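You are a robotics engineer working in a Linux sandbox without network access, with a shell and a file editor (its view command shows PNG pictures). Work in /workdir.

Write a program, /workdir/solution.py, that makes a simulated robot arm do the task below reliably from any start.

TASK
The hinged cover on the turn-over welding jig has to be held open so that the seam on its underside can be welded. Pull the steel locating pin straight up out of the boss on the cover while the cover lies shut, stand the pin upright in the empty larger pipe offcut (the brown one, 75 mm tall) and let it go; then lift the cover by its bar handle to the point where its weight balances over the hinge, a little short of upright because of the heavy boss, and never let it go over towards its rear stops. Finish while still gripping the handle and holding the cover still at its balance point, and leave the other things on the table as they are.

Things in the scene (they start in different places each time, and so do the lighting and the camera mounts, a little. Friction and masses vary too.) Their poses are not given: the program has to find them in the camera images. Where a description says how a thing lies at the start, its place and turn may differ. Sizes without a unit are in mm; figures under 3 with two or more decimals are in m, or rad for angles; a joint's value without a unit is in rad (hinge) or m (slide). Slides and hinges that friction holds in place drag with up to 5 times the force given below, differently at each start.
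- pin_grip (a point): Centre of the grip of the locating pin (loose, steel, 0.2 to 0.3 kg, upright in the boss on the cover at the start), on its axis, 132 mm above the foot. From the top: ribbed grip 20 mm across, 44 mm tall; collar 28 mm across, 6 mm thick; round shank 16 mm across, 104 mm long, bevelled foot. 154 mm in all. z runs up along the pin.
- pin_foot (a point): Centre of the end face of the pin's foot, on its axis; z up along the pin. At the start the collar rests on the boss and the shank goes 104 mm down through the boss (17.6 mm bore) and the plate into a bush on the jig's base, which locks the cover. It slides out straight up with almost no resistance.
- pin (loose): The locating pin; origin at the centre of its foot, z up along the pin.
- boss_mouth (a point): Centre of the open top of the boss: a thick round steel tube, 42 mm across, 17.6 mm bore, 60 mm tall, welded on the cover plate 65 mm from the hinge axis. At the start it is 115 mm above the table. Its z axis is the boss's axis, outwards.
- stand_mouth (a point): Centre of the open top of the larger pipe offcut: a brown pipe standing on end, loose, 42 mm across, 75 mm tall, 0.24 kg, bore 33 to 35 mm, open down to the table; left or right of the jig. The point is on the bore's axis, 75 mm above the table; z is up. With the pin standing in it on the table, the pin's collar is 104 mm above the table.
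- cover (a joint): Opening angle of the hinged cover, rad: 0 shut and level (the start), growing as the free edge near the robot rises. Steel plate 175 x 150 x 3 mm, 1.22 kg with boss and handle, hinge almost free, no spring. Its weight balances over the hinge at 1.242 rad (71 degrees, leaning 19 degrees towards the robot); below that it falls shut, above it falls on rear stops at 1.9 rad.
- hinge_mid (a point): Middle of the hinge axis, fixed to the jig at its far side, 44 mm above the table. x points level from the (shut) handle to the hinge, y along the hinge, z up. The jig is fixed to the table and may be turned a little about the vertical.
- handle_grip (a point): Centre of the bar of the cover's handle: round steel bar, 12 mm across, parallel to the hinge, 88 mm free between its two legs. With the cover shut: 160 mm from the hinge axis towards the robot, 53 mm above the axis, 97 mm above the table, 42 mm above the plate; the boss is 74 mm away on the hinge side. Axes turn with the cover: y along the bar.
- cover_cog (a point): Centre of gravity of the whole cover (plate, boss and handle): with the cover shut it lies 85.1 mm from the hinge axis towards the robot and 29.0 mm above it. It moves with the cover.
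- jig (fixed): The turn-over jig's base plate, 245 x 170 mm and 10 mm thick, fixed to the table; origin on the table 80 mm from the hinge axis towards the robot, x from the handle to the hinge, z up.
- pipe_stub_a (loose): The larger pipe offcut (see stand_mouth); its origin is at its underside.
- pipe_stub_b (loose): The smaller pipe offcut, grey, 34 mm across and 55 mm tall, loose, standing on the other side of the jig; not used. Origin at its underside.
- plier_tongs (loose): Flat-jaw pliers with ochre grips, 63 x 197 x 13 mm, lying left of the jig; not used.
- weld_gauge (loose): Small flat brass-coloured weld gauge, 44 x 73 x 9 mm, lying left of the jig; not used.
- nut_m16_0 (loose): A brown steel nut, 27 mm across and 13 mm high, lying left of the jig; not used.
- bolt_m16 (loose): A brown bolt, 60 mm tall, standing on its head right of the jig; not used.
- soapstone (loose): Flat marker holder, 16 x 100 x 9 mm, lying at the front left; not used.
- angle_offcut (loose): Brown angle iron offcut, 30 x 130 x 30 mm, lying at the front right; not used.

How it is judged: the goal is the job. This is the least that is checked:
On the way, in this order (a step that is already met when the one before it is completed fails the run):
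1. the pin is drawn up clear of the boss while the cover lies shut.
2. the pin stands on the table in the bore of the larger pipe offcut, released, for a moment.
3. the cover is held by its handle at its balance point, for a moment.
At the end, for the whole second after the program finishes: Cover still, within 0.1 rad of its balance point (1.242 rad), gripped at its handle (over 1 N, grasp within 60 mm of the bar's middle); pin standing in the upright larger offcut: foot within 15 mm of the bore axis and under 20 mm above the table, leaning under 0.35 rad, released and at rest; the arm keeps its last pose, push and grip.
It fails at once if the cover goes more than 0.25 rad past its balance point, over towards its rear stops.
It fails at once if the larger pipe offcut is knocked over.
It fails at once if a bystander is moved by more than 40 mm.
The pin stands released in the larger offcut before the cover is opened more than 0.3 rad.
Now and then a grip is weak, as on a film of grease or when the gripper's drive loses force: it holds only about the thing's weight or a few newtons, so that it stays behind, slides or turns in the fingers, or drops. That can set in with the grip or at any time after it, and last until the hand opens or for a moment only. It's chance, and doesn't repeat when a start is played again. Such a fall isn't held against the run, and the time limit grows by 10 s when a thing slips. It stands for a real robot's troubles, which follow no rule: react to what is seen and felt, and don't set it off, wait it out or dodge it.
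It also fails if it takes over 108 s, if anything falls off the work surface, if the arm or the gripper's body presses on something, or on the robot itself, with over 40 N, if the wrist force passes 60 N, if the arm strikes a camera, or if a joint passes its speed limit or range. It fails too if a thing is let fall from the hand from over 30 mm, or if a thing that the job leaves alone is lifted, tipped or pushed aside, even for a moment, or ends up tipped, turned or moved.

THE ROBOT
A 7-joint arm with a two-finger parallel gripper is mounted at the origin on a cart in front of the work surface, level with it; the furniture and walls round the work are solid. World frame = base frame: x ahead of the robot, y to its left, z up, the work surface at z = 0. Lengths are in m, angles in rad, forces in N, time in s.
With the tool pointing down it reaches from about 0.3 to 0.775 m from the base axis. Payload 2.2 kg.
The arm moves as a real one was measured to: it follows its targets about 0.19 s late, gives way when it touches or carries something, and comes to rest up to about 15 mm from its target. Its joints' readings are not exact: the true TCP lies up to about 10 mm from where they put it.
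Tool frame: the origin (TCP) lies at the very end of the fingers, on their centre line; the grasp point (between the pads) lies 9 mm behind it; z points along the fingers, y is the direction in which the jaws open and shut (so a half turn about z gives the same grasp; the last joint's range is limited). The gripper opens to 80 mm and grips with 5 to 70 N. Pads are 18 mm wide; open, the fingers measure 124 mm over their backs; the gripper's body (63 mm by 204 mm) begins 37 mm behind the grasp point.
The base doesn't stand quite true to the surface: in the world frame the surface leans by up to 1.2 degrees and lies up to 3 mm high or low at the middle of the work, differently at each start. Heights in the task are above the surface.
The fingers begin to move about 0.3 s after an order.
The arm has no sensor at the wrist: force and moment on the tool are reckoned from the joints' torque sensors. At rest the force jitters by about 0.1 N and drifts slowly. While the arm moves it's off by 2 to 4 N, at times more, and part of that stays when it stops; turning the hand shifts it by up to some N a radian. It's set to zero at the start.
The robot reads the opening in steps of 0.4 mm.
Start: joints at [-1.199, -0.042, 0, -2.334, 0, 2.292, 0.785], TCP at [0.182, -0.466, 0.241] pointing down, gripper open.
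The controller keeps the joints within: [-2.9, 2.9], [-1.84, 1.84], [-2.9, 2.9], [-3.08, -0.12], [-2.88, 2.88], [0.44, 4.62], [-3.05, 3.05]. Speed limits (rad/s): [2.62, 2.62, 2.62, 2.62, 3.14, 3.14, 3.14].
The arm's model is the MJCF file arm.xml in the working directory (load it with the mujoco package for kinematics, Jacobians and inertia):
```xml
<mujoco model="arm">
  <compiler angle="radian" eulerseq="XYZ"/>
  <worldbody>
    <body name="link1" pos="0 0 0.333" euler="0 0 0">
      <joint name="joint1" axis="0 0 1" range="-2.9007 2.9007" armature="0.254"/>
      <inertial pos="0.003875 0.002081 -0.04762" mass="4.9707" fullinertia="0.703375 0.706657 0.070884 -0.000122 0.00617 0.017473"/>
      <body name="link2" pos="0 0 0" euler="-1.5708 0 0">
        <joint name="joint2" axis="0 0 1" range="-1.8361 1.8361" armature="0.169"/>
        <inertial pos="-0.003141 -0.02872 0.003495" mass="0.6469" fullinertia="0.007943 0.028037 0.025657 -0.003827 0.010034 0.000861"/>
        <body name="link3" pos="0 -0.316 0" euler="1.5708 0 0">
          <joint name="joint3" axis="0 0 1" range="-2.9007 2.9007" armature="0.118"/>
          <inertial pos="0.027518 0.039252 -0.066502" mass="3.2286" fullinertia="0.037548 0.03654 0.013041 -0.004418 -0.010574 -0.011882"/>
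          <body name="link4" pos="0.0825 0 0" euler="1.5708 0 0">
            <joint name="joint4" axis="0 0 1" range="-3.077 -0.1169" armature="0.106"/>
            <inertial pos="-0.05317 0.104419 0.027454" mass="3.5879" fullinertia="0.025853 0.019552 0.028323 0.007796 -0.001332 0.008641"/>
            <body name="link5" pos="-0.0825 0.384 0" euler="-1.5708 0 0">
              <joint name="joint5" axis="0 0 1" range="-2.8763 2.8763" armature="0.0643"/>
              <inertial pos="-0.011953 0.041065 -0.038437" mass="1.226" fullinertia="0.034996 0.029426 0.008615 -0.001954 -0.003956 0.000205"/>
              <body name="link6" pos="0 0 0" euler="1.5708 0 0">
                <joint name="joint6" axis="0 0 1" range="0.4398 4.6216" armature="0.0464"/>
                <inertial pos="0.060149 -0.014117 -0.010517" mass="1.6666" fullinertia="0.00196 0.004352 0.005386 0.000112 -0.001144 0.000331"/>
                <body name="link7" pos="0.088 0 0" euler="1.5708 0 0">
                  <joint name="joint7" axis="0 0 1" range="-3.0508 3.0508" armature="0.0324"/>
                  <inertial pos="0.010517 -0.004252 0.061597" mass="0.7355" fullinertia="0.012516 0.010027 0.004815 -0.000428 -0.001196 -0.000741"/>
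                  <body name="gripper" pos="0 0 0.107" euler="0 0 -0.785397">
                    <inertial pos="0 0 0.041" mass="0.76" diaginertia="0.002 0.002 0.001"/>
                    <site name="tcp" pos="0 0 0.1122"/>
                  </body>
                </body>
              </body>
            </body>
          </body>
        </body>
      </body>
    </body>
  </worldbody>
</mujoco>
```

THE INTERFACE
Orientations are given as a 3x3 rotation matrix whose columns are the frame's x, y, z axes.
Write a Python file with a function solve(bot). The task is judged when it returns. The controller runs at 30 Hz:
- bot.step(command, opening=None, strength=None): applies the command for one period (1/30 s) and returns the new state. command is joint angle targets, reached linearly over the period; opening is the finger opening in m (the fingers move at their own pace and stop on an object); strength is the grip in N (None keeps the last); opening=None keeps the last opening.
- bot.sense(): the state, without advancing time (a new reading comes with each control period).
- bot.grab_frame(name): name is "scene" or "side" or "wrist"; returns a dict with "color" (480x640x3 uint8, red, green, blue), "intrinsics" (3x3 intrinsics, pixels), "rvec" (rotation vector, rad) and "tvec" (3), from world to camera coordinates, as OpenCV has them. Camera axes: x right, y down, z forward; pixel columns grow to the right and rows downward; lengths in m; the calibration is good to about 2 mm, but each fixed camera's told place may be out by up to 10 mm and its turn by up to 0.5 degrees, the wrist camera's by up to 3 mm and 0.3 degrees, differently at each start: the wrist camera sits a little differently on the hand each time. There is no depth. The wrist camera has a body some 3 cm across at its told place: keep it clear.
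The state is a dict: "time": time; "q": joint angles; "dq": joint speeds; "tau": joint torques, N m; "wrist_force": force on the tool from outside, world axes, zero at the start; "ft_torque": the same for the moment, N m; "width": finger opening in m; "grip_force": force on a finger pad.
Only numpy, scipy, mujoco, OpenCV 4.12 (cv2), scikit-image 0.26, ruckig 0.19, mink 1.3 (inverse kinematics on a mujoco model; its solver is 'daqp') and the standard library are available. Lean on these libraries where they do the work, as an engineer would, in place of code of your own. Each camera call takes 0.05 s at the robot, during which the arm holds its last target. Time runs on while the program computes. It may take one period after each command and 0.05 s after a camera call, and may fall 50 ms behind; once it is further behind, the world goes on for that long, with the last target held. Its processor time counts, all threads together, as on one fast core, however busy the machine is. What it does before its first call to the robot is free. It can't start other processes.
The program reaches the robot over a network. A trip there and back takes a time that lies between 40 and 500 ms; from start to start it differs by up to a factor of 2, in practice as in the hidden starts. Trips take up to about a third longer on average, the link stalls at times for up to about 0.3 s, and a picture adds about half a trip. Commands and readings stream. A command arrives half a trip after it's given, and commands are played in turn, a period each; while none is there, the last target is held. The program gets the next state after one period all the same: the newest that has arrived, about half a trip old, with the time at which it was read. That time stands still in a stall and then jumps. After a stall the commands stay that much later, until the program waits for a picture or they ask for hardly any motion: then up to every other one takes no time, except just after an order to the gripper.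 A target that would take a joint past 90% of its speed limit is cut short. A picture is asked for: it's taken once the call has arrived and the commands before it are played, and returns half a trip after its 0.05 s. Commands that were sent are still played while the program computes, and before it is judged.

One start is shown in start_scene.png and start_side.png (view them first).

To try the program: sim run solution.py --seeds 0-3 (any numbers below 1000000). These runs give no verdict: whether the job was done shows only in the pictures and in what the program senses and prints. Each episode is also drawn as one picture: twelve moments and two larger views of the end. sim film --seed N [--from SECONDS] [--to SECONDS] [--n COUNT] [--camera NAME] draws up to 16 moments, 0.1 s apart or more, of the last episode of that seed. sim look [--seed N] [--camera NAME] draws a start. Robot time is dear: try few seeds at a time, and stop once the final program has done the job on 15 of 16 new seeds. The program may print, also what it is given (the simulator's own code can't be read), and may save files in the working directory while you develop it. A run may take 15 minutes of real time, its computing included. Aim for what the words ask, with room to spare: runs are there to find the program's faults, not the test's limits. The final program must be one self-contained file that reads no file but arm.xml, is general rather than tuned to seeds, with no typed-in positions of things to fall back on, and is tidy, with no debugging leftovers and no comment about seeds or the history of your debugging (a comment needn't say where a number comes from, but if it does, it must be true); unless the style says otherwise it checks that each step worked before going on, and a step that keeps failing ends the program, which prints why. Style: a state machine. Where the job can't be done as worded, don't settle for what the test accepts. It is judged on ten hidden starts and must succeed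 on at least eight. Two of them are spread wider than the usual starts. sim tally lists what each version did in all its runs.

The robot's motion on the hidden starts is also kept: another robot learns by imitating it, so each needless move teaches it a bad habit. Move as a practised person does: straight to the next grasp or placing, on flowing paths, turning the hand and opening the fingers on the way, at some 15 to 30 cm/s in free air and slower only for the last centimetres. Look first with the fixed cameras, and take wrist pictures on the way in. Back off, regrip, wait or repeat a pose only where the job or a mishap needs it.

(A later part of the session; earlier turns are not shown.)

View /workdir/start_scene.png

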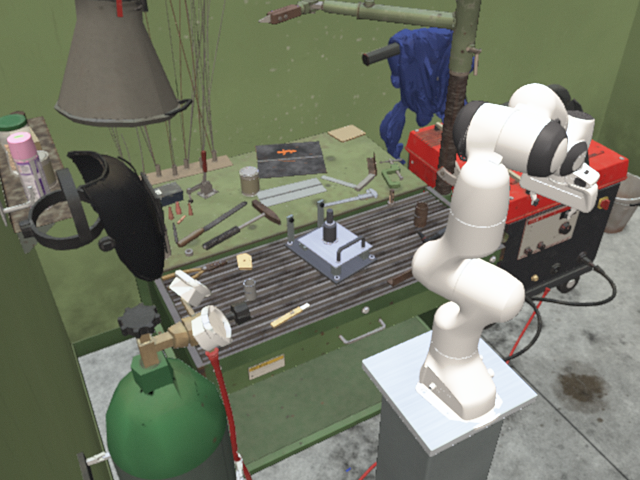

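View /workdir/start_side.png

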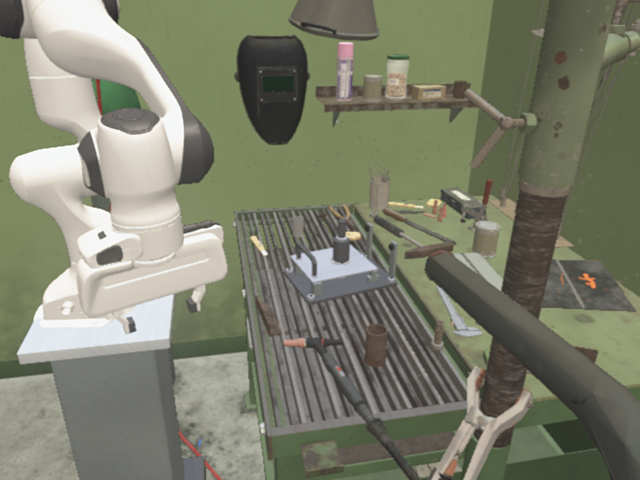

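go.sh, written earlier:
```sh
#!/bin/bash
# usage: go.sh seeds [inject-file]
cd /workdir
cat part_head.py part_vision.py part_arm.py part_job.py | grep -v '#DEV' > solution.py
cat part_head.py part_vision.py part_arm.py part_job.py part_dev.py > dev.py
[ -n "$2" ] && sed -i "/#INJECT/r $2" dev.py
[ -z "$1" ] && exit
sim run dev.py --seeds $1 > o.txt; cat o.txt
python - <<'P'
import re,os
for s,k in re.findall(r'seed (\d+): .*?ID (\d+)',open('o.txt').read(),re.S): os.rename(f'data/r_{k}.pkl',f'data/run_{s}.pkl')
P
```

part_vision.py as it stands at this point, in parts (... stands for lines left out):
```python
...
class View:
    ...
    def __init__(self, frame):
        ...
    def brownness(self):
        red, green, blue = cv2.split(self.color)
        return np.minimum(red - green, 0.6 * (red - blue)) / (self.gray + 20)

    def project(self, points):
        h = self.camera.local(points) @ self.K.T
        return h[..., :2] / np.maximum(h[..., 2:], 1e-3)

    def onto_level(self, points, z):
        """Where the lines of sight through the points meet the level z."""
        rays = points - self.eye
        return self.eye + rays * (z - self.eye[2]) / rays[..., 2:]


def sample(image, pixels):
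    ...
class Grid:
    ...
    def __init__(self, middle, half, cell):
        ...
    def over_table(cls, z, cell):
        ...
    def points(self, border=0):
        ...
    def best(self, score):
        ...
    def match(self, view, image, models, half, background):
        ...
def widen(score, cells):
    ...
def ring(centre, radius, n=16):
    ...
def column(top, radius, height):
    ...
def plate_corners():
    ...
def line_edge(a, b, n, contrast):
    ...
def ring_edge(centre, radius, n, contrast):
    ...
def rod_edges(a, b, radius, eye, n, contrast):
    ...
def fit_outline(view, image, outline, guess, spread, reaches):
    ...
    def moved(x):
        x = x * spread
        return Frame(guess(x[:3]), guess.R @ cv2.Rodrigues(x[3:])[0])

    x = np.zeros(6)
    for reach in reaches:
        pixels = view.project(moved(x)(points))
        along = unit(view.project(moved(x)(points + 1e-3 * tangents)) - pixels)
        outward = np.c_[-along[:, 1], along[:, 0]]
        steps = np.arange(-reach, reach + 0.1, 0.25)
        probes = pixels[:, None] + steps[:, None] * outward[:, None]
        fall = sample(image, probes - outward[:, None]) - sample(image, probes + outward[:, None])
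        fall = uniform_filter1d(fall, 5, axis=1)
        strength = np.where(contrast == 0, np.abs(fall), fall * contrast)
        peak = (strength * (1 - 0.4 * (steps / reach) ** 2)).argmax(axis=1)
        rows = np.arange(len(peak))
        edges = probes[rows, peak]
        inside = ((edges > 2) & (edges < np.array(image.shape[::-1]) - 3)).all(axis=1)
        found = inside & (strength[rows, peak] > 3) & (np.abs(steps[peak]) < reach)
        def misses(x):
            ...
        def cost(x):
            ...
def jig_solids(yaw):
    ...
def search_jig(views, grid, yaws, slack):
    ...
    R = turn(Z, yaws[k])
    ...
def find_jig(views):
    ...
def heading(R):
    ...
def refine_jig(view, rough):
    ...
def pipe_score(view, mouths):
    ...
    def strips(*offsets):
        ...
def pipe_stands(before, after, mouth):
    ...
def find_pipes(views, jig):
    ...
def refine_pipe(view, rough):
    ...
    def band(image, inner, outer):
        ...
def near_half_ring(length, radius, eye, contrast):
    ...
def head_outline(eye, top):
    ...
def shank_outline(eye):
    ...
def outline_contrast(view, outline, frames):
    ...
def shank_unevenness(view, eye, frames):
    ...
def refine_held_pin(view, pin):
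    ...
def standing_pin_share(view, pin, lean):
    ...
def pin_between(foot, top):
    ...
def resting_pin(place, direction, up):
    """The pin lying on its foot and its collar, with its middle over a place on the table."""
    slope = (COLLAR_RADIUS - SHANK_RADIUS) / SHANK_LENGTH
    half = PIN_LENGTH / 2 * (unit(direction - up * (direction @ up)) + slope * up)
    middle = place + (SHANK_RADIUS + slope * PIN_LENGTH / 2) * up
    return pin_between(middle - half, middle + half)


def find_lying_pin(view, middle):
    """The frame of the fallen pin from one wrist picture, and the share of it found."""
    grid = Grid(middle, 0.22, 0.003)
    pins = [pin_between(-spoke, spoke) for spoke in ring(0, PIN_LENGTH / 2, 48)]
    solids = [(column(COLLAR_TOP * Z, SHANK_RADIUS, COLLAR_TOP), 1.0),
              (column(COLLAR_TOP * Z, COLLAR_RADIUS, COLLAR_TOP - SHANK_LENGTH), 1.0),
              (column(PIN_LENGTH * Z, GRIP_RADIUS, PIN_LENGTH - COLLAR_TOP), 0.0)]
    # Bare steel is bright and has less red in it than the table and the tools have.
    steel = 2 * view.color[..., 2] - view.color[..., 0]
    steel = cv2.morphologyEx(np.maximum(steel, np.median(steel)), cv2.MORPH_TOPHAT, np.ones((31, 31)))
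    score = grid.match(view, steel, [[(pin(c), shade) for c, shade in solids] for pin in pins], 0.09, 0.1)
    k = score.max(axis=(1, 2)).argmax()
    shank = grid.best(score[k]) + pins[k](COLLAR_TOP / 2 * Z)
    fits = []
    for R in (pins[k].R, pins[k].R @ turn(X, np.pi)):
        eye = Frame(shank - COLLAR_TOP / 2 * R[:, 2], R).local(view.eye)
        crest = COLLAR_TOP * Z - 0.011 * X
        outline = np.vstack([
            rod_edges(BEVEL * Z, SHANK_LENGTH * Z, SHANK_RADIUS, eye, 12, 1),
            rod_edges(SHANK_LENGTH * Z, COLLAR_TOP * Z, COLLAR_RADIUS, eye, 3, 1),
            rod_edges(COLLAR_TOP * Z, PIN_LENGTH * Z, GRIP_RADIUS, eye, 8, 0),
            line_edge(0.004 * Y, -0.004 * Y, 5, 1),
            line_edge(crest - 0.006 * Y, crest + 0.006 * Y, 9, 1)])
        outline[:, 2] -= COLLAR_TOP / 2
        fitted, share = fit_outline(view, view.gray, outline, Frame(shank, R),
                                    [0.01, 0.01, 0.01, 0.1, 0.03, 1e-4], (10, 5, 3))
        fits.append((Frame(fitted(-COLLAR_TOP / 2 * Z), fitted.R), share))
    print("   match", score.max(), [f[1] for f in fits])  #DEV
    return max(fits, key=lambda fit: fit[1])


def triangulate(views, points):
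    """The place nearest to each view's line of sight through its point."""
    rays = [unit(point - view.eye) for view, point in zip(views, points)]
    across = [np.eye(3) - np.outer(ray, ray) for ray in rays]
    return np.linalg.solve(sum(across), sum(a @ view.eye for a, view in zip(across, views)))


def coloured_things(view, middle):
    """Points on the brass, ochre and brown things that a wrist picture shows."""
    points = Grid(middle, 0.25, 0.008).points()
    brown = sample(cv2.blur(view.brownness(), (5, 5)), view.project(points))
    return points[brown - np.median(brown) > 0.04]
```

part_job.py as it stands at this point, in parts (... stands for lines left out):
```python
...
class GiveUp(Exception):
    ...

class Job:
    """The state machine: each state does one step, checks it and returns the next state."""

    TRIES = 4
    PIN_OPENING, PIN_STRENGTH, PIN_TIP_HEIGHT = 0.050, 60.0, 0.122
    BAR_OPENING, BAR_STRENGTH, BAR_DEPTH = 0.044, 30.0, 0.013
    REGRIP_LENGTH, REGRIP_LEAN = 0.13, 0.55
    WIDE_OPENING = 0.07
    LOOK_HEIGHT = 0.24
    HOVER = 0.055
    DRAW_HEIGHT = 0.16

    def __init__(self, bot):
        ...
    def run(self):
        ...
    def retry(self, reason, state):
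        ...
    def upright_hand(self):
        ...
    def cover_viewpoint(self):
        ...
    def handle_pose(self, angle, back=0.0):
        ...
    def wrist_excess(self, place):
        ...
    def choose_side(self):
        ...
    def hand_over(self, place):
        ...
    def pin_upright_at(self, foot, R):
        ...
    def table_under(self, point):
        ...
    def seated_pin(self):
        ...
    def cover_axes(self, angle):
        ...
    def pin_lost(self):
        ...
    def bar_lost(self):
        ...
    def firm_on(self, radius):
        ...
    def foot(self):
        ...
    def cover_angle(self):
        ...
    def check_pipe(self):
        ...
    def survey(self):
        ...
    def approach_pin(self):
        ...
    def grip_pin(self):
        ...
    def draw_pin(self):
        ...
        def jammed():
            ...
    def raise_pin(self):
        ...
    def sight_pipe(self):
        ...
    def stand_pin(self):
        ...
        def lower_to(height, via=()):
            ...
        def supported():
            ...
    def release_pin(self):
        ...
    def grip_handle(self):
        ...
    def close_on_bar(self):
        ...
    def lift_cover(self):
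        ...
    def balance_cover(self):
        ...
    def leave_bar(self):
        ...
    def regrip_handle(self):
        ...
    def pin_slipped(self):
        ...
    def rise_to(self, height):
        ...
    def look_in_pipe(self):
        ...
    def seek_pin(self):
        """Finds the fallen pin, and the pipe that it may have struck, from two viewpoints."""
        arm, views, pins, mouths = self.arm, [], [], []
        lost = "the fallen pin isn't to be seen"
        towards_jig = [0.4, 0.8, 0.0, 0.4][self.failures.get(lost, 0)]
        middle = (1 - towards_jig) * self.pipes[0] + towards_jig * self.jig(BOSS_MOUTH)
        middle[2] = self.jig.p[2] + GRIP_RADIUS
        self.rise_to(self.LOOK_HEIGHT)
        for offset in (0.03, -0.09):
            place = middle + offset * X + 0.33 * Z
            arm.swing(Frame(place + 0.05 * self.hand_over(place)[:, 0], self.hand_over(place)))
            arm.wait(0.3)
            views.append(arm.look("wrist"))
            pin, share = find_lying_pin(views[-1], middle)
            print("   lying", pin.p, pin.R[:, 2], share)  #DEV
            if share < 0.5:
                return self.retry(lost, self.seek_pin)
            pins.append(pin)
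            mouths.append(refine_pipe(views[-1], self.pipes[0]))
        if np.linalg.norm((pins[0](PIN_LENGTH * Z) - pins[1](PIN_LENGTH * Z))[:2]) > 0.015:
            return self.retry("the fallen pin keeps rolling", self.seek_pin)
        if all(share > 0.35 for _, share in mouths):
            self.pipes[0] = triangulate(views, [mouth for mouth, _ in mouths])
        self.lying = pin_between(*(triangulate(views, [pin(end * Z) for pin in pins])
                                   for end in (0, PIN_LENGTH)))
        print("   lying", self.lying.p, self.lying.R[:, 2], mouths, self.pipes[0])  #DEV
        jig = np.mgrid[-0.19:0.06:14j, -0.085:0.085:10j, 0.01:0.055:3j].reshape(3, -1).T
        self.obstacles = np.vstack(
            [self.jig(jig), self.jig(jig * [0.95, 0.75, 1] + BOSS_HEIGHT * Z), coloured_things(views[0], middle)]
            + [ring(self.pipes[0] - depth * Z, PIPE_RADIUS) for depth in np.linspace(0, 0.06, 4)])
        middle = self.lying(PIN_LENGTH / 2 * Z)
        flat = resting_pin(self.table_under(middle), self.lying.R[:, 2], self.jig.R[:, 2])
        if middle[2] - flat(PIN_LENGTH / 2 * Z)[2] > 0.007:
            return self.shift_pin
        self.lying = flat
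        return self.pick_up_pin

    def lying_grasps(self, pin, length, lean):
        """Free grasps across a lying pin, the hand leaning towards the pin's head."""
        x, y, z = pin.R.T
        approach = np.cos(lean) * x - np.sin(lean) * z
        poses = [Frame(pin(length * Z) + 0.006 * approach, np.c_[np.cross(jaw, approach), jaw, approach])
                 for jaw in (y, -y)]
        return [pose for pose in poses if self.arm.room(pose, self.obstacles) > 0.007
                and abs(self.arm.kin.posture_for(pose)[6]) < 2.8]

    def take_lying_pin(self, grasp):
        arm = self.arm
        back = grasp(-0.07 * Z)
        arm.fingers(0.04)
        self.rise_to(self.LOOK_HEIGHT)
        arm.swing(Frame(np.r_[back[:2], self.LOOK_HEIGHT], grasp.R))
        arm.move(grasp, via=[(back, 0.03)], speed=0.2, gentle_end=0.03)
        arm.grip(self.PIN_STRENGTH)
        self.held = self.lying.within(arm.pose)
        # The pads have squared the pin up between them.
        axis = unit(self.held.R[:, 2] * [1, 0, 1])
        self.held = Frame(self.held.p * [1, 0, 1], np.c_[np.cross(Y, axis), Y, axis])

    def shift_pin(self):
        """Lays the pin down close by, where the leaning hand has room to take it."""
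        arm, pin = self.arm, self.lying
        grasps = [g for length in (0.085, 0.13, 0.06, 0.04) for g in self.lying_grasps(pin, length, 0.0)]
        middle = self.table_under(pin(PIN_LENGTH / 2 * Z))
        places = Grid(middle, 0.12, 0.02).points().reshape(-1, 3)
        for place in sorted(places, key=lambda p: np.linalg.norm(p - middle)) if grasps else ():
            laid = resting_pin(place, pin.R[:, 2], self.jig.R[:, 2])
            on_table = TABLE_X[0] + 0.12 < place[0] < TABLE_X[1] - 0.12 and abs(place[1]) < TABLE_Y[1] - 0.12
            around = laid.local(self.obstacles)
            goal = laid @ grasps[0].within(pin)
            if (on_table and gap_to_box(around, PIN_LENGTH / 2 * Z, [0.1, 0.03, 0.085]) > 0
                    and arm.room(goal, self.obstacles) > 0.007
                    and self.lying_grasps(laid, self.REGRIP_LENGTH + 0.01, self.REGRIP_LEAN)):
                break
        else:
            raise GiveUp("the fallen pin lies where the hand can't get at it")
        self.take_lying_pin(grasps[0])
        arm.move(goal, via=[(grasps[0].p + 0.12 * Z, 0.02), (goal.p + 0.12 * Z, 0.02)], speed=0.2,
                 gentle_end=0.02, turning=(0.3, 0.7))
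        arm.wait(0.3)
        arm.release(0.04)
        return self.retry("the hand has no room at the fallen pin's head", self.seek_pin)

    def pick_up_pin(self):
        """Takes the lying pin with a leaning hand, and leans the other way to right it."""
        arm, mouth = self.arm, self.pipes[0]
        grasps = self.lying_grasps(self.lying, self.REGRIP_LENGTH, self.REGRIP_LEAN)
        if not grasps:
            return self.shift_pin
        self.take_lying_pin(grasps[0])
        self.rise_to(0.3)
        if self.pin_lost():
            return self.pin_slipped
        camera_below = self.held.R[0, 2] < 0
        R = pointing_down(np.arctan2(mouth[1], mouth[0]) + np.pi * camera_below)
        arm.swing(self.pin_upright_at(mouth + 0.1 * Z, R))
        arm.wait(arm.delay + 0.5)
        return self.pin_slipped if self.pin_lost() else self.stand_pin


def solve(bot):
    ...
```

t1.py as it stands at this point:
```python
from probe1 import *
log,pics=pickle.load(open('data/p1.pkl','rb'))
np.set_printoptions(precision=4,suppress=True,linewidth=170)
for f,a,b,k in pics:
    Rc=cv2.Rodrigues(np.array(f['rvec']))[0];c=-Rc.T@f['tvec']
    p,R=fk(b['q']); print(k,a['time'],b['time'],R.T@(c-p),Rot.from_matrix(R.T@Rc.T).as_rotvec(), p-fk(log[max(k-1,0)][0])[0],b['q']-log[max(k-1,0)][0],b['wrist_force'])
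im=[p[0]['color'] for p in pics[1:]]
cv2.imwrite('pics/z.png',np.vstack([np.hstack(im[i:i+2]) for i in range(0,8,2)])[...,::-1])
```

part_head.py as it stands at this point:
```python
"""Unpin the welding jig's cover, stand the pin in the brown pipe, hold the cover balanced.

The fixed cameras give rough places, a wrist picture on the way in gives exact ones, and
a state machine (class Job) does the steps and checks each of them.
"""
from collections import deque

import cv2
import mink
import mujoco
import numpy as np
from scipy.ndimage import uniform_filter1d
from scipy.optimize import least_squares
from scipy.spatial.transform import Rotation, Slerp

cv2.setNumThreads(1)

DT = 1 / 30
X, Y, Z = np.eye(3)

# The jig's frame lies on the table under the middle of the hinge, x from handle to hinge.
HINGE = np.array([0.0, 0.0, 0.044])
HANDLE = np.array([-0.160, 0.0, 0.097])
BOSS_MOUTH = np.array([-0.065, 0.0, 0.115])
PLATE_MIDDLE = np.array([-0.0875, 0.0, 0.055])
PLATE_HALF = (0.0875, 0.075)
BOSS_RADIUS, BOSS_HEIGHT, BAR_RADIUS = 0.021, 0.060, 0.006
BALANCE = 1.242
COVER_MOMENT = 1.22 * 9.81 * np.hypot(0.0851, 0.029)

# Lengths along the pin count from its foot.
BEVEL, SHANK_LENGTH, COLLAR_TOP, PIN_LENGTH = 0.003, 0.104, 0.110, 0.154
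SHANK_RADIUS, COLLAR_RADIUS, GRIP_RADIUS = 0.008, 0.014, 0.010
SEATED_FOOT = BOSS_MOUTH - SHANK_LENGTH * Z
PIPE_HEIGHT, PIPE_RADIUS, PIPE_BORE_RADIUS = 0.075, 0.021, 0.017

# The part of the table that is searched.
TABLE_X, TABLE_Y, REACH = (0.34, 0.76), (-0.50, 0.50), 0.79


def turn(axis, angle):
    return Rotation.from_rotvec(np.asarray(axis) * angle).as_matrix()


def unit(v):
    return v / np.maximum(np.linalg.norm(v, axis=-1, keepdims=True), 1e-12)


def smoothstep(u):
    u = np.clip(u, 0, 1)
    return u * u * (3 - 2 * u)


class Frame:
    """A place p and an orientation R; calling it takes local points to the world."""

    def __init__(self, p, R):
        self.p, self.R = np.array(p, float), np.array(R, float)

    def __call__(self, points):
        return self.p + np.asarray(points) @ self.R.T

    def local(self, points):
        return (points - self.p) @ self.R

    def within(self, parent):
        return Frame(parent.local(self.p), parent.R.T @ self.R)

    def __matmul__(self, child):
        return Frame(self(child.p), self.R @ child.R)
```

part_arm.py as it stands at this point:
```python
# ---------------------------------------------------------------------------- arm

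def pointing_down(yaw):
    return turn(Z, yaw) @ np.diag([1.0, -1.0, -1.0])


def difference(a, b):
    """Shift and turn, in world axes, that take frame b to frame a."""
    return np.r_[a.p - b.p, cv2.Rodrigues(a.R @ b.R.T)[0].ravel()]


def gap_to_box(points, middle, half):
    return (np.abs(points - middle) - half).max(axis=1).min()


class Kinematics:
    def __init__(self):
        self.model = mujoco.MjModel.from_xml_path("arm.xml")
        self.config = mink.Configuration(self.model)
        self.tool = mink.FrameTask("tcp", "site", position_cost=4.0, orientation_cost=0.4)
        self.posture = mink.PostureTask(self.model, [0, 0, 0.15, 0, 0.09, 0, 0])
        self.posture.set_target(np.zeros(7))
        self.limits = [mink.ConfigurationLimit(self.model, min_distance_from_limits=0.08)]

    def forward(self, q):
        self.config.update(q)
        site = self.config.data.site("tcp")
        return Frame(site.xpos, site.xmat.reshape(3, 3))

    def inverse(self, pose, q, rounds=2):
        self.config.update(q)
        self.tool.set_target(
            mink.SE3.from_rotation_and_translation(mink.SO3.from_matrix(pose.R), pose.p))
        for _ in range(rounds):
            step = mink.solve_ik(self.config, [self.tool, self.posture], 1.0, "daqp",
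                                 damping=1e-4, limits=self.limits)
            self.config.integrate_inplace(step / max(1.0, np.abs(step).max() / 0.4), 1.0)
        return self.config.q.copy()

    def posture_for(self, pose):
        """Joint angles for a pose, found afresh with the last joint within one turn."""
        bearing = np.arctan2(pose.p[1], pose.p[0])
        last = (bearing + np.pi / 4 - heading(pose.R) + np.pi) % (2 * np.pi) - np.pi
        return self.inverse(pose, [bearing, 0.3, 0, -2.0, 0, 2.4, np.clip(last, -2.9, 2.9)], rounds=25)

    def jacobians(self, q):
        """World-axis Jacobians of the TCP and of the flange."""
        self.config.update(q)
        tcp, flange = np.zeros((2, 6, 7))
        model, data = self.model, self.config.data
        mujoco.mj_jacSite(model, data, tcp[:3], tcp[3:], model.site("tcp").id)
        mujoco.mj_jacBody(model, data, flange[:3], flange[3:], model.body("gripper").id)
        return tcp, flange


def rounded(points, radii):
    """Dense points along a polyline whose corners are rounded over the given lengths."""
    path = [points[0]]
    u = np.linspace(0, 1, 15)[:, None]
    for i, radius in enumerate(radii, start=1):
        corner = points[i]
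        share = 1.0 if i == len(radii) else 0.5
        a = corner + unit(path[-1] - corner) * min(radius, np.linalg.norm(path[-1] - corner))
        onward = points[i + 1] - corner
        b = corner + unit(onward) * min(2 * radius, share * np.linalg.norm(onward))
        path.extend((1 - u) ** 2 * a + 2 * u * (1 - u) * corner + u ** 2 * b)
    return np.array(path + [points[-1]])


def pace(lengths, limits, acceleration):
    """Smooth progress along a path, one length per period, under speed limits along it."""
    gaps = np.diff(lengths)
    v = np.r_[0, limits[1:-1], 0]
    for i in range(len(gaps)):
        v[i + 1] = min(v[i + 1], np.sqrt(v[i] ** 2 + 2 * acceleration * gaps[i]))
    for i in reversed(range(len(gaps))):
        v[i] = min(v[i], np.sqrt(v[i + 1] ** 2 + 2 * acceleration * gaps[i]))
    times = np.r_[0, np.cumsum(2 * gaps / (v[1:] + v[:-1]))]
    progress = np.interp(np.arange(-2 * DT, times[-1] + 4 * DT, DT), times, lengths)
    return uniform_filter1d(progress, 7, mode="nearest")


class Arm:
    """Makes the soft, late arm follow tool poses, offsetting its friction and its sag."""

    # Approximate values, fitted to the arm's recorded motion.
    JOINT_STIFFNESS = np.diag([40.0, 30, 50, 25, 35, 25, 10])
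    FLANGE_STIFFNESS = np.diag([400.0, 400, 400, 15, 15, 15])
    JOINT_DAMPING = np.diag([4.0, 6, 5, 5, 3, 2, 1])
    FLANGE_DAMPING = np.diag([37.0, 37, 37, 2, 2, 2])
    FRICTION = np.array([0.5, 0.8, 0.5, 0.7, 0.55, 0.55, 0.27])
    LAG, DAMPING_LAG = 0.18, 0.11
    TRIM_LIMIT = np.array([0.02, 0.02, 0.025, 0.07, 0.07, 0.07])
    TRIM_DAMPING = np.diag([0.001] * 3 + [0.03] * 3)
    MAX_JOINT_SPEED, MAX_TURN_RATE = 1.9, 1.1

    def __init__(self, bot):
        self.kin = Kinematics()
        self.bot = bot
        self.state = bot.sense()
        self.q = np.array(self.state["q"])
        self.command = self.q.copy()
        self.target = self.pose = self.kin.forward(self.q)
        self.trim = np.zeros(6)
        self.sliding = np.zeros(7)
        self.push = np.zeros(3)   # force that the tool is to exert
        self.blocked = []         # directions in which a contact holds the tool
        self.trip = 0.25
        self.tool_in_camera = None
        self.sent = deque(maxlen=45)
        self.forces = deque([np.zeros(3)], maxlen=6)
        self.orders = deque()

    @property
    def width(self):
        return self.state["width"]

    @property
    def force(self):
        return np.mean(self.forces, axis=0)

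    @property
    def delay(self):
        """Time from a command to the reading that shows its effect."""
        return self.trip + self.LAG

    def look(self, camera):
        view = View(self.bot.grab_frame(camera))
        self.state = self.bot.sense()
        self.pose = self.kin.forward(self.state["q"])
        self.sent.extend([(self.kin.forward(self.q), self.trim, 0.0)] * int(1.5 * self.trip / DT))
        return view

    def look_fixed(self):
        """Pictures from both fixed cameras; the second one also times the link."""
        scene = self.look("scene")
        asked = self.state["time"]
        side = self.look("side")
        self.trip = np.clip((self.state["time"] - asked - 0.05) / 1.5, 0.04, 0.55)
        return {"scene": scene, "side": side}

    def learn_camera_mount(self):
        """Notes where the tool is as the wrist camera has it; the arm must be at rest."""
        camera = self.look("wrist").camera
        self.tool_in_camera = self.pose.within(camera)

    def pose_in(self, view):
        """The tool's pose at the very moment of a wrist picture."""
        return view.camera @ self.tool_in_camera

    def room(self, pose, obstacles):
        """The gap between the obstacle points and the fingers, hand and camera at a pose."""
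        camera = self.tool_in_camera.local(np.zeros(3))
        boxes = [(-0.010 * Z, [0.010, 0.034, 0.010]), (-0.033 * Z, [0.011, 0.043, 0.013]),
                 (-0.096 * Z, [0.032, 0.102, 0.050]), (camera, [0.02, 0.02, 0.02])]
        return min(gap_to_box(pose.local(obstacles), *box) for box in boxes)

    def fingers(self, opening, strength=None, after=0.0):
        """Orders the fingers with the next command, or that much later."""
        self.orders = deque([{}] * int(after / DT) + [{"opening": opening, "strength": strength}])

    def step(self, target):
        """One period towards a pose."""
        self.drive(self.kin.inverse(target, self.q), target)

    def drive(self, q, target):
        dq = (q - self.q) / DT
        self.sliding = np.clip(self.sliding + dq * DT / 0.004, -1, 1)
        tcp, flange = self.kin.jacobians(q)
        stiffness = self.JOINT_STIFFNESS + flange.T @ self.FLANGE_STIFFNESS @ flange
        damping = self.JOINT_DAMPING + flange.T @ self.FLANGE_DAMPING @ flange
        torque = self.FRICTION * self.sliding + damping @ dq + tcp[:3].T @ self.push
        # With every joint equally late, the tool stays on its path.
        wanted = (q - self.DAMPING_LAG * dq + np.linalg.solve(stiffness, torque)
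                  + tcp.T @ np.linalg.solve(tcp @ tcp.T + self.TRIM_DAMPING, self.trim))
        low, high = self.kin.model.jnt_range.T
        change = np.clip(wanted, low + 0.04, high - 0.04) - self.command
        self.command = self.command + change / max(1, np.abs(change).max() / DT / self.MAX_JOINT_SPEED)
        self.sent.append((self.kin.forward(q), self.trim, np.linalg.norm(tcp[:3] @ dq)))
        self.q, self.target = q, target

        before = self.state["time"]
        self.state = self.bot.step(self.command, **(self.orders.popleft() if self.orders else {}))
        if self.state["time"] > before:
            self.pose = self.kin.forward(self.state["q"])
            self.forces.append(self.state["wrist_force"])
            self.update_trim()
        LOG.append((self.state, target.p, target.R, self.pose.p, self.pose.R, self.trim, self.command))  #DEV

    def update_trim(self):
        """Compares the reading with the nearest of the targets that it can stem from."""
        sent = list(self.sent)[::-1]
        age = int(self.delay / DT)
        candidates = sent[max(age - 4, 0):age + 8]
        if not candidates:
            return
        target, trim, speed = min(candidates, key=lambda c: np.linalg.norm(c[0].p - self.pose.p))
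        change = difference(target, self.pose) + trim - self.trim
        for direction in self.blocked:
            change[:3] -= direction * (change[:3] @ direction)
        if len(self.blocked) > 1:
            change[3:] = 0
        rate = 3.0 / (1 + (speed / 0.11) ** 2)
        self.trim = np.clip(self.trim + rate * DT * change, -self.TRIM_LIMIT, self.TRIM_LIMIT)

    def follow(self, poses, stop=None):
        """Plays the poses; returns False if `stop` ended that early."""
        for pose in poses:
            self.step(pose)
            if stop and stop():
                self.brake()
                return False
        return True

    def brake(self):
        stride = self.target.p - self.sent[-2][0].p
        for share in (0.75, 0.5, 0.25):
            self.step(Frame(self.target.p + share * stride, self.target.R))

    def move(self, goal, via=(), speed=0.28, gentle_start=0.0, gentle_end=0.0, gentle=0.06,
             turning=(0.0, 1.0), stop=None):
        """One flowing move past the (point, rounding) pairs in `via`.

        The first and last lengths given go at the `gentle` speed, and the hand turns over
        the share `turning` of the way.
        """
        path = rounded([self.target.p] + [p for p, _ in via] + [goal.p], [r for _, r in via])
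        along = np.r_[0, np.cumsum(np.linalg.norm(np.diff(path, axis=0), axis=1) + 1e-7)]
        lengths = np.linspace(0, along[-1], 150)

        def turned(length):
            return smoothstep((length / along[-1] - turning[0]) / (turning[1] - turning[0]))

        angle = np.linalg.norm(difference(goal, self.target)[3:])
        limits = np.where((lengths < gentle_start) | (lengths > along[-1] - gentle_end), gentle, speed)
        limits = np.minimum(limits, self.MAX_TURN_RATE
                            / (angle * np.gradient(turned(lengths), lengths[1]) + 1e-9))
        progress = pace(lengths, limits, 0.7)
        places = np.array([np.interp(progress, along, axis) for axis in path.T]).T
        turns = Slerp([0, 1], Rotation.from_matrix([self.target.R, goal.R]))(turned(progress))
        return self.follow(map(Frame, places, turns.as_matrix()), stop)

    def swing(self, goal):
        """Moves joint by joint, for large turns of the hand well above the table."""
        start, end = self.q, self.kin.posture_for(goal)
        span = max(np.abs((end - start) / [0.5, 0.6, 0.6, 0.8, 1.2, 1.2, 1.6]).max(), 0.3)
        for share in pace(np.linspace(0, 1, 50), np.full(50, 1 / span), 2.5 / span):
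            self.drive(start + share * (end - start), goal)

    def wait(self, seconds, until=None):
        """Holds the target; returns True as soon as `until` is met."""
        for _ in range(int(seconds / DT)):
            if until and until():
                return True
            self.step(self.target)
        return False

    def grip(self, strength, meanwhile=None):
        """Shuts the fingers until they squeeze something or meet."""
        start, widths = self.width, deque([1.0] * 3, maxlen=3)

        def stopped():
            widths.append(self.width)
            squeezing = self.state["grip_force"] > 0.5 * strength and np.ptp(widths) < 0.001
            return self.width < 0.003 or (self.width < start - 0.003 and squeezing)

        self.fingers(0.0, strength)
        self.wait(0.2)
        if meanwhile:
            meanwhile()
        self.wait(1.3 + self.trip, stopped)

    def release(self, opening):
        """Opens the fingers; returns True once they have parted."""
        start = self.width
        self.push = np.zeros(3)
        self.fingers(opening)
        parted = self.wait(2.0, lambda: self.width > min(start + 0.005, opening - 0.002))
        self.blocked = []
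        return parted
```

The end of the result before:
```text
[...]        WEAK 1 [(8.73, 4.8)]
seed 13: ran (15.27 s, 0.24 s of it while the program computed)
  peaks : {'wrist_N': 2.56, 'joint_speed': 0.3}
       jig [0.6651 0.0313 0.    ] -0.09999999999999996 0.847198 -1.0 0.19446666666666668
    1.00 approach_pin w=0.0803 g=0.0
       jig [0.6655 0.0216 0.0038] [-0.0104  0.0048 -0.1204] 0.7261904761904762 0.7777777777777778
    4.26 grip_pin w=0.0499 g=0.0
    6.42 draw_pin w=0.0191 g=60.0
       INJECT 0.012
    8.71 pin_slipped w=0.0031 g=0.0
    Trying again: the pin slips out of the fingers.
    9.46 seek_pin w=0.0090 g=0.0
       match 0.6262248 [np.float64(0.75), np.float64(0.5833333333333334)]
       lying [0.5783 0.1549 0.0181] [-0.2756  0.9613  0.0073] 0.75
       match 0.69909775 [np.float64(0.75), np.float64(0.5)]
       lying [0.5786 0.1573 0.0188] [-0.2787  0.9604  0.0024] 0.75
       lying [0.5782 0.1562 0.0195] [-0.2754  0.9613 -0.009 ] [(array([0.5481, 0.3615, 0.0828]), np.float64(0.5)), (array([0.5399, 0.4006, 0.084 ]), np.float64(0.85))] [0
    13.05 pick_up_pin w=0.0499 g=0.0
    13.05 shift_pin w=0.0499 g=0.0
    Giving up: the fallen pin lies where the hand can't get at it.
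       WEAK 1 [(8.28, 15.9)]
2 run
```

```bash
cd /workdir; python - <<'E'
s=open('part_vision.py').read()
a=s.index("def find_lying_pin");b=s.index("def triangulate")
s=s[:a]+'''def fit_lying_pin(view, shank_middle, R):
    eye = Frame(shank_middle - COLLAR_TOP / 2 * R[:, 2], R).local(view.eye)
    crest = COLLAR_TOP * Z - 0.011 * X
    outline = np.vstack([
        rod_edges(BEVEL * Z, SHANK_LENGTH * Z, SHANK_RADIUS, eye, 10, 1),
        rod_edges((SHANK_LENGTH + 0.001) * Z, (COLLAR_TOP - 0.001) * Z, COLLAR_RADIUS, eye, 5, 1),
        rod_edges(COLLAR_TOP * Z, PIN_LENGTH * Z, GRIP_RADIUS, eye, 5, 0),
        line_edge(0.004 * Y, -0.004 * Y, 5, 1),
        line_edge(crest - 0.006 * Y, crest + 0.006 * Y, 12, 1)])
    outline[:, 2] -= COLLAR_TOP / 2
    fitted, share = fit_outline(view, view.gray, outline, Frame(shank_middle, R),
                                [0.01, 0.01, 0.01, 0.1, 0.03, 1e-4], (10, 5, 3))
    pin = Frame(fitted(-COLLAR_TOP / 2 * Z), fitted.R)
    lengths = np.linspace([0.01, 0.12], [0.095, 0.145], 6).T
    shank, grip = sample(view.gray, view.project(pin(lengths[..., None] * Z)))
    return pin, share * (grip.max() < 0.8 * shank.min())


def find_lying_pin(view, middle):
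    """The frame of the fallen pin from one wrist picture, and the share of it found."""
    grid = Grid(middle, 0.22, 0.003)
    turns = [pin_between(-spoke, spoke).R for spoke in ring(0, 1, 48)[:24]]
    shank = column(COLLAR_TOP / 2 * Z, SHANK_RADIUS, COLLAR_TOP)
    # The shank is thin and bright, with less red in it than the table and the tools have.
    steel = 2 * view.color[..., 2] - view.color[..., 0]
    steel = cv2.morphologyEx(np.maximum(steel, np.median(steel)), cv2.MORPH_TOPHAT, np.ones((31, 31)))
    score = grid.match(view, steel, [[(shank @ R.T, 1.0)] for R in turns], 0.07, 0.0)
    places = grid.points()
    peaks = score.max(axis=0) * (sample(steel, view.project(places)) > 25)
    fits = []
    for _ in range(4):
        row, col = np.unravel_index(peaks.argmax(), peaks.shape)
        R = turns[score[:, row, col].argmax()]
        fits += [fit_lying_pin(view, places[row, col], R @ turn(X, flip)) for flip in (0, np.pi)]
        peaks[np.linalg.norm(places - places[row, col], axis=-1) < 0.07] = 0
    print("   match", np.array([f[1] for f in fits]))  #DEV
    return max(fits, key=lambda fit: fit[1])


'''+s[b:]
s=s.replace('''    brown = sample(cv2.blur(view.brownness(), (5, 5)), view.project(points))
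    return points[brown - np.median(brown) > 0.04]''','''    pixels = view.project(points)
    brown = sample(cv2.blur(view.brownness(), (9, 9)), pixels)
    return points[(brown - np.median(brown) > 0.035) & view.shows(pixels)]''')
s=s.replace('''    def onto_level''','''    def shows(self, pixels):
        return ((pixels > 2) & (pixels < np.array(self.gray.shape[::-1]) - 3)).all(axis=-1)

    def onto_level''').replace('''        inside = ((edges > 2) & (edges < np.array(image.shape[::-1]) - 3)).all(axis=1)
        found = inside &''','''        found = view.shows(edges) &''')
s=s.replace('''    brown = sample(cv2.blur(view.brownness(), (9, 9)), pixels)
    return points[(brown - np.median(brown) > 0.035)''','''    red, _, blue = cv2.split(cv2.blur(view.color, (5, 5)))
    warmth = sample((red - blue) / (red + 20), pixels)
    return points[(warmth - np.median(warmth) > 0.12)''')
open('part_vision.py','w').write(s)
s=open('part_job.py').read()
s=s.replace('''        if all(share > 0.35 for _, share in mouths):
            self.pipes[0] = triangulate(views, [mouth for mouth, _ in mouths])
''','''        mouths = [mouth for mouth, share in mouths if share > 0.6]
        if mouths:
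            self.pipes[0] = triangulate(views, mouths) if len(mouths) == 2 else mouths[0]
''').replace("place + 0.05 * self.hand_over(place)[:, 0], self","place, self").replace("[0.4, 0.8, 0.0, 0.4]","[0.4, 0.9, 0.0, 0.4]")
open('part_job.py','w').write(s)
E
./go.sh; cat > t12.py <<'E'
from dev import *
import sys
class Fake:
    def sense(s): return dict(time=0,q=np.array([0,-0.042,0,-2.334,0,2.292,0.785]),width=.05,grip_force=60,wrist_force=np.zeros(3))
mount=Frame([.0759,.024,-.092],Rotation.from_rotvec([-0.2811,-0.2806,1.5517]).as_matrix())
ims=[]
for fn in sys.argv[1:]:
    L,P,Mk,E=pickle.load(open(fn,'rb'));print('==',fn)
    J=Job(Fake());V=[View(P[0][1]),View(P[1][1])];j,_=find_jig(V);J.pipes=find_pipes(V,j);J.jig,_=refine_jig(View(P[3][1]),j);J.side=-1
    a=J.arm;a.tool_in_camera=Frame(0*Z,np.eye(3)).within(mount);it=iter(P[4:6]);a.look=lambda n:View(next(it)[1])
    a.wait=a.grip=a.release=lambda *x,**k:None;a.swing=a.move=lambda g,*x,**k:print('      go',g.p,a.kin.posture_for(g),difference(g,a.kin.forward(a.kin.posture_for(g)))[3:])
    st=J.seek_pin
    try:
        for _ in range(3):
            st=st();print(st.__name__)
            if st.__name__ in('seek_pin','stand_pin'):break
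    except GiveUp as e:print(e)
    v=View(P[4][1]);c=P[4][1]['color'].copy()
    for p in v.project(np.array(J.obstacles).reshape(-1,3)): cv2.circle(c,tuple(np.round(p).astype(int).tolist()),1,(255,0,0),-1)
    ims.append(c)
cv2.imwrite('pics/z.png',np.vstack([np.hstack(ims[i:i+2]) for i in range(0,len(ims),2)])[...,::-1])
E
python t12.py data/run_1[23].pkl keep/run_1[45].pkl | grep -v -e '   pipe' -e rim | cut -c1-150
```

View /workdir/pics/z.png

```text
== data/run_12.pkl
      go [0.5534 0.1789 0.348 ] [ 0.3193  0.074  -0.0006 -1.903  -0.0212  1.9886  2.7946] [-0.0011 -0.0004 -0.    ]
   match [0.7719 0.     0.2105 0.     0.     0.     0.     0.    ]
   lying [0.6265 0.129  0.0185] [-0.6616  0.7498 -0.0009] 0.7719298245614035
      go [0.4334 0.1789 0.348 ] [ 0.3963 -0.2653  0.0022 -2.288  -0.021   2.0343  2.7964] [-0.0011 -0.0005 -0.    ]
   match [0.     0.     0.7368 0.     0.     0.2982 0.     0.    ]
   lying [0.6261 0.1309 0.0192] [-0.6534  0.757  -0.0062] 0.7368421052631579
   lying [0.6268 0.1299 0.0179] [-0.6651  0.7465  0.02  ] [array([0.5008, 0.2683, 0.079 ]), array([0.4993, 0.2699, 0.0812])] [0.5006 0.2717 0.0758]
pick_up_pin
shift_pin
the fallen pin lies where the hand can't get at it
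== data/run_13.pkl
      go [0.5916 0.2552 0.3438] [ 0.4102  0.2865 -0.0008 -1.6211 -0.0078  1.8994  2.7847] [-0.0004 -0.0002  0.    ]
   match [0.8246 0.4912 0.     0.     0.     0.4035 0.     0.    ]
   lying [0.5796 0.1553 0.0179] [-0.2899  0.957   0.0058] 0.8245614035087719
      go [0.4716 0.2552 0.3438] [ 0.4984 -0.0473  0.0002 -2.0578 -0.0083  2.0023  2.786 ] [-0.0004 -0.0002  0.    ]
   match [0.807  0.5263 0.     0.0702 0.     0.     0.2807 0.    ]
   lying [0.5785 0.1573 0.0189] [-0.2782  0.9605  0.0005] 0.8070175438596491
   lying [0.5799 0.1562 0.0146] [-0.2912  0.9557  0.0435] [array([0.5401, 0.4013, 0.083 ])] [0.5401 0.4013 0.083 ]
pick_up_pin
shift_pin
the fallen pin lies where the hand can't get at it
== keep/run_14.pkl
      go [0.5931 0.165  0.3446] [ 0.2749  0.1827 -0.0007 -1.7677 -0.0103  1.9589  2.4558] [-0.0005 -0.0002 -0.    ]
   match [0.6316 0.     0.     0.     0.     0.     0.     0.    ]
   lying [0.594  0.0768 0.0159] [-0.3317  0.9434  0.003 ] 0.631578947368421
      go [0.4731 0.165  0.3446] [ 0.3383 -0.1626  0.0007 -2.1894 -0.0112  2.0347  2.5218] [-0.0006 -0.0002 -0.    ]
   match [0.8246 0.     0.     0.     0.     0.     0.     0.    ]
   lying [0.5969 0.0762 0.0147] [-0.35    0.9368  0.0019] 0.8245614035087719
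   lying [0.5964 0.0774 0.0044] [-0.3467  0.9353  0.0711] [array([0.5526, 0.269 , 0.078 ]), array([0.5538, 0.267 , 0.0774])] [0.5531 0.2704 0.0737]
pick_up_pin
shift_pin
the fallen pin lies where the hand can't get at it
== keep/run_15.pkl
      go [0.6288 0.1623 0.3435] [ 0.251   0.2919  0.0005 -1.6182  0.0041  1.9187  2.7775] [0.0002 0.0001 0.    ]
   match [0.7719 0.5263 0.2456 0.1579 0.     0.     0.     0.    ]
   lying [0.6352 0.1783 0.0183] [-0.6346  0.7728 -0.001 ] 0.7719298245614035
      go [0.5088 0.1623 0.3435] [ 0.3076 -0.0636 -0.0001 -2.0817  0.0044  2.0267  2.7768] [0.0002 0.0001 0.    ]
   match [0.9474 0.5439 0.     0.     0.     0.     0.     0.    ]
   lying [0.6365 0.1767 0.0174] [-0.6364  0.7713  0.0118] 0.9473684210526315
   lying [0.6361 0.1789 0.0129] [-0.6374  0.7704  0.014 ] [array([0.6122, 0.2463, 0.0865]), array([0.6151, 0.2459, 0.0828])] [0.6148 0.2495 0.076 ]
pick_up_pin
      go [0.534  0.3022 0.24  ] [ 0.688   0.2823 -0.0598 -1.9366 -0.5436  2.1594  2.6191] [-0.0163 -0.0295  0.0066]
      go [0.5551 0.2767 0.0144] [ 0.7445  0.729  -0.2177 -1.8937 -0.569   2.5494  2.7406] [-0.0149 -0.0507  0.0159]
      go [0.5 0.  0.3] [-0.     -0.12   -0.     -2.2598  0.      2.1398  0.785 ] [0. 0. 0.]
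      go [0.4132 0.1678 0.3301] [ 0.3878  0.0843 -0.     -2.9835  0.004   4.5416 -2.3539] [ 0.0062 -0.0154 -0.0004]
stand_pin
```

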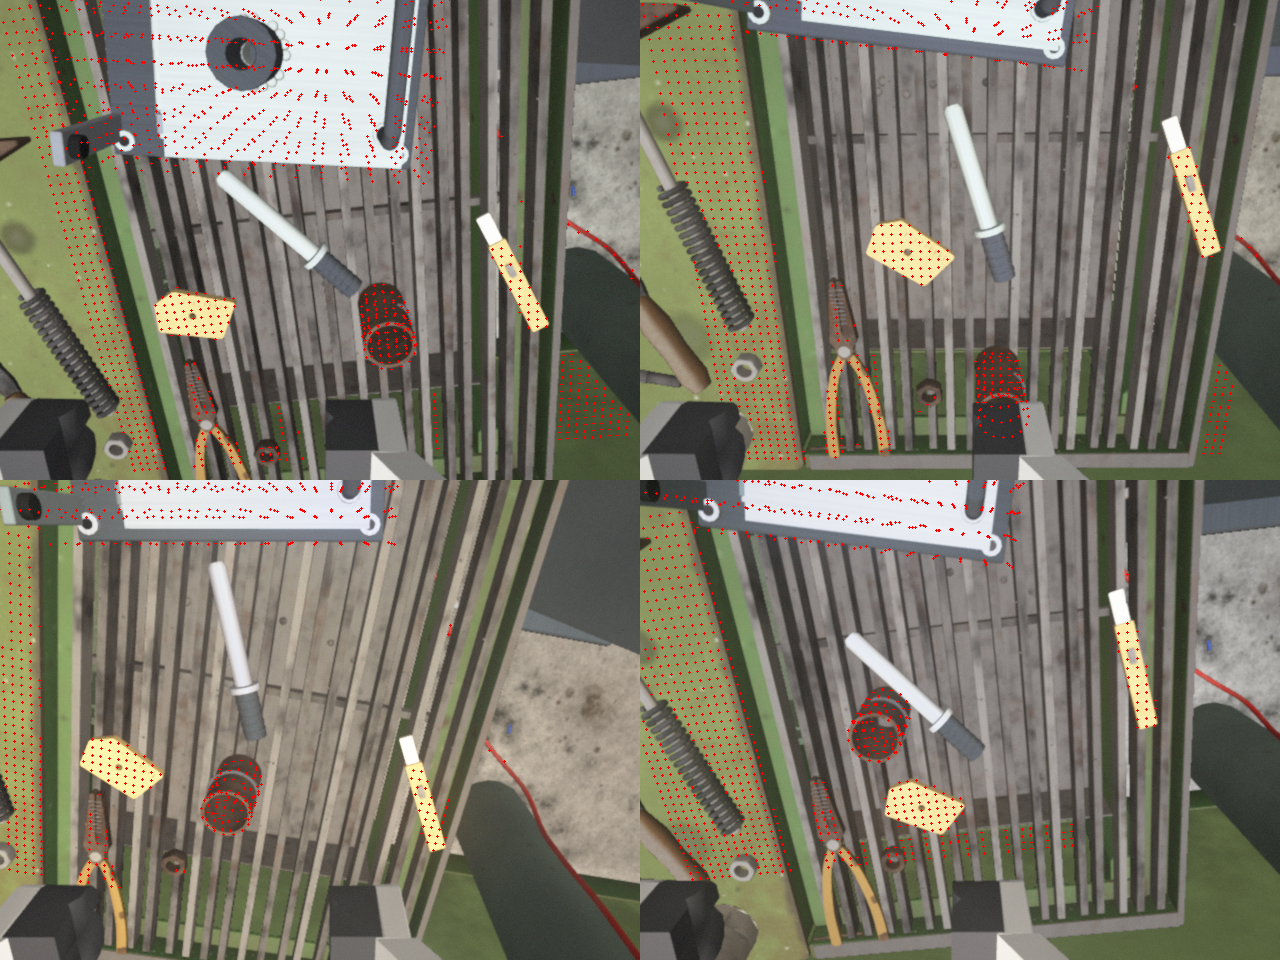

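```bash
cd /workdir; python - <<'E'
s=open('part_job.py').read()
a=s.index("    def shift_pin");b=s.index("    def pick_up_pin")
s=s[:a]+'''    def plan_shift(self):
        """A grasp from above and the nearest pose that lays the pin where there is room."""
        arm, pin, up = self.arm, self.lying, self.jig.R[:, 2]
        grasps = [g for length in (0.085, 0.13, 0.06, 0.04) for g in self.lying_grasps(pin, length, 0.0)]
        middle = self.table_under(pin(PIN_LENGTH / 2 * Z))
        options = product(Grid(middle, 0.14, 0.02).points().reshape(-1, 3), np.linspace(-1.5, 1.5, 7))
        for place, angle in sorted(options, key=lambda o: np.linalg.norm(o[0] - middle) + 0.03 * abs(o[1])):
            laid = resting_pin(self.table_under(place), turn(up, angle) @ pin.R[:, 2], up)
            if (not TABLE_X[0] + 0.12 < place[0] < TABLE_X[1] - 0.12 or abs(place[1]) > TABLE_Y[1] - 0.12
                    or gap_to_box(laid.local(self.obstacles), PIN_LENGTH / 2 * Z, [0.1, 0.03, 0.085]) < 0
                    or not self.lying_grasps(laid, self.REGRIP_LENGTH, self.REGRIP_LEAN, 0.01)):
                continue
            for grasp in grasps:
                goal = laid @ grasp.within(pin)
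                if arm.room(goal, self.obstacles) > 0.005 and abs(arm.kin.posture_for(grasp)[6] - angle) < 2.7:
                    return grasp, goal
        raise GiveUp("the fallen pin lies where the hand can't get at it")

    def shift_pin(self):
        """Lays the pin down close by, where the leaning hand has room to take it."""
        arm = self.arm
        grasp, goal = self.plan_shift()
        self.take_lying_pin(grasp)
        arm.move(goal, via=[(grasp.p + 0.12 * Z, 0.02), (goal.p + 0.12 * Z, 0.02)], speed=0.2,
                 gentle_end=0.02, turning=(0.33, 0.67))
        arm.release(self.REGRIP_OPENING)
        return self.retry("the hand has no room at the fallen pin's head", self.seek_pin)

'''+s[b:]
s=s.replace("def lying_grasps(self, pin, length, lean):","def lying_grasps(self, pin, length, lean, gap=0.005):").replace("self.obstacles) > 0.007\n                and abs(self","self.obstacles) > gap\n                and abs(self")
s=s.replace("arm.fingers(0.04)","arm.fingers(self.REGRIP_OPENING)").replace("REGRIP_LENGTH, REGRIP_LEAN = 0.13, 0.55","REGRIP_OPENING, REGRIP_LENGTH, REGRIP_LEAN = 0.036, 0.13, 0.55")
open('part_job.py','w').write(s)
s=open('part_head.py').read().replace("from collections import deque\n","from collections import deque\nfrom itertools import product\n");open('part_head.py','w').write(s)
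s=open('part_arm.py').read().replace("[0.010, 0.034, 0.010]","[0.010, 0.032, 0.010]").replace("0.043, 0.013","0.041, 0.013");open('part_arm.py','w').write(s)
E
./go.sh; time python t12.py data/run_1[23].pkl keep/run_1[45].pkl | grep -v -e '   pipe' -e rim -e match -e lying| cut -c1-150
```

```text
== data/run_12.pkl
      go [0.5534 0.1789 0.348 ] [ 0.3193  0.074  -0.0006 -1.903  -0.0212  1.9886  2.7946] [-0.0011 -0.0004 -0.    ]
      go [0.4334 0.1789 0.348 ] [ 0.3963 -0.2653  0.0022 -2.288  -0.021   2.0343  2.7964] [-0.0011 -0.0005 -0.    ]
pick_up_pin
shift_pin
the fallen pin lies where the hand can't get at it
== data/run_13.pkl
      go [0.5916 0.2552 0.3438] [ 0.4102  0.2865 -0.0008 -1.6211 -0.0078  1.8994  2.7847] [-0.0004 -0.0002  0.    ]
      go [0.4716 0.2552 0.3438] [ 0.4984 -0.0473  0.0002 -2.0578 -0.0083  2.0023  2.786 ] [-0.0004 -0.0002  0.    ]
pick_up_pin
shift_pin
      go [0.5429 0.2774 0.24  ] [ 0.4549  0.2593  0.0062 -1.9397  0.0545  2.2062  2.4892] [0.0031 0.0014 0.    ]
      go [0.5419 0.2807 0.0114] [ 0.4463  0.6816  0.0263 -1.9568  0.0554  2.6456  2.4785] [0.0055 0.0022 0.    ]
      go [0.5062 0.2442 0.012 ] [ 0.4231  0.5991  0.0212 -2.1036  0.0478  2.6564  1.4586] [ 0.0048  0.0019 -0.0002]
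Trying again: the hand has no room at the fallen pin's head.
seek_pin
== keep/run_14.pkl
      go [0.5931 0.165  0.3446] [ 0.2749  0.1827 -0.0007 -1.7677 -0.0103  1.9589  2.4558] [-0.0005 -0.0002 -0.    ]
      go [0.4731 0.165  0.3446] [ 0.3383 -0.1626  0.0007 -2.1894 -0.0112  2.0347  2.5218] [-0.0006 -0.0002 -0.    ]
pick_up_pin
shift_pin
      go [0.5523 0.1963 0.24  ] [ 0.3257  0.1981  0.0047 -2.0245  0.0533  2.2206  2.2994] [ 0.0033  0.0009 -0.    ]
      go [0.5511 0.1993 0.0113] [ 0.3152  0.6364  0.0266 -2.0456  0.0554  2.6798  2.2884] [ 0.0061  0.0016 -0.    ]
      go [0.4985 0.1746 0.0109] [ 0.3349  0.5416  0.0016 -2.2248  0.0034  2.7173  0.8355] [ 0.0004  0.0001 -0.    ]
Trying again: the hand has no room at the fallen pin's head.
seek_pin
== keep/run_15.pkl
      go [0.6288 0.1623 0.3435] [ 0.251   0.2919  0.0005 -1.6182  0.0041  1.9187  2.7775] [0.0002 0.0001 0.    ]
      go [0.5088 0.1623 0.3435] [ 0.3076 -0.0636 -0.0001 -2.0817  0.0044  2.0267  2.7768] [0.0002 0.0001 0.    ]
pick_up_pin
      go [0.534  0.3022 0.24  ] [ 0.688   0.2823 -0.0598 -1.9366 -0.5436  2.1594  2.6191] [-0.0163 -0.0295  0.0066]
      go [0.5551 0.2767 0.0144] [ 0.7445  0.729  -0.2177 -1.8937 -0.569   2.5494  2.7406] [-0.0149 -0.0507  0.0159]
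      go [0.5 0.  0.3] [-0.     -0.12   -0.     -2.2598  0.      2.1398  0.785 ] [0. 0. 0.]
      go [0.4132 0.1678 0.3301] [ 0.3878  0.0843 -0.     -2.9835  0.004   4.5416 -2.3539] [ 0.0062 -0.0154 -0.0004]
stand_pin

real	0m2.137s
user	0m2.493s
sys	0m0.117s
```

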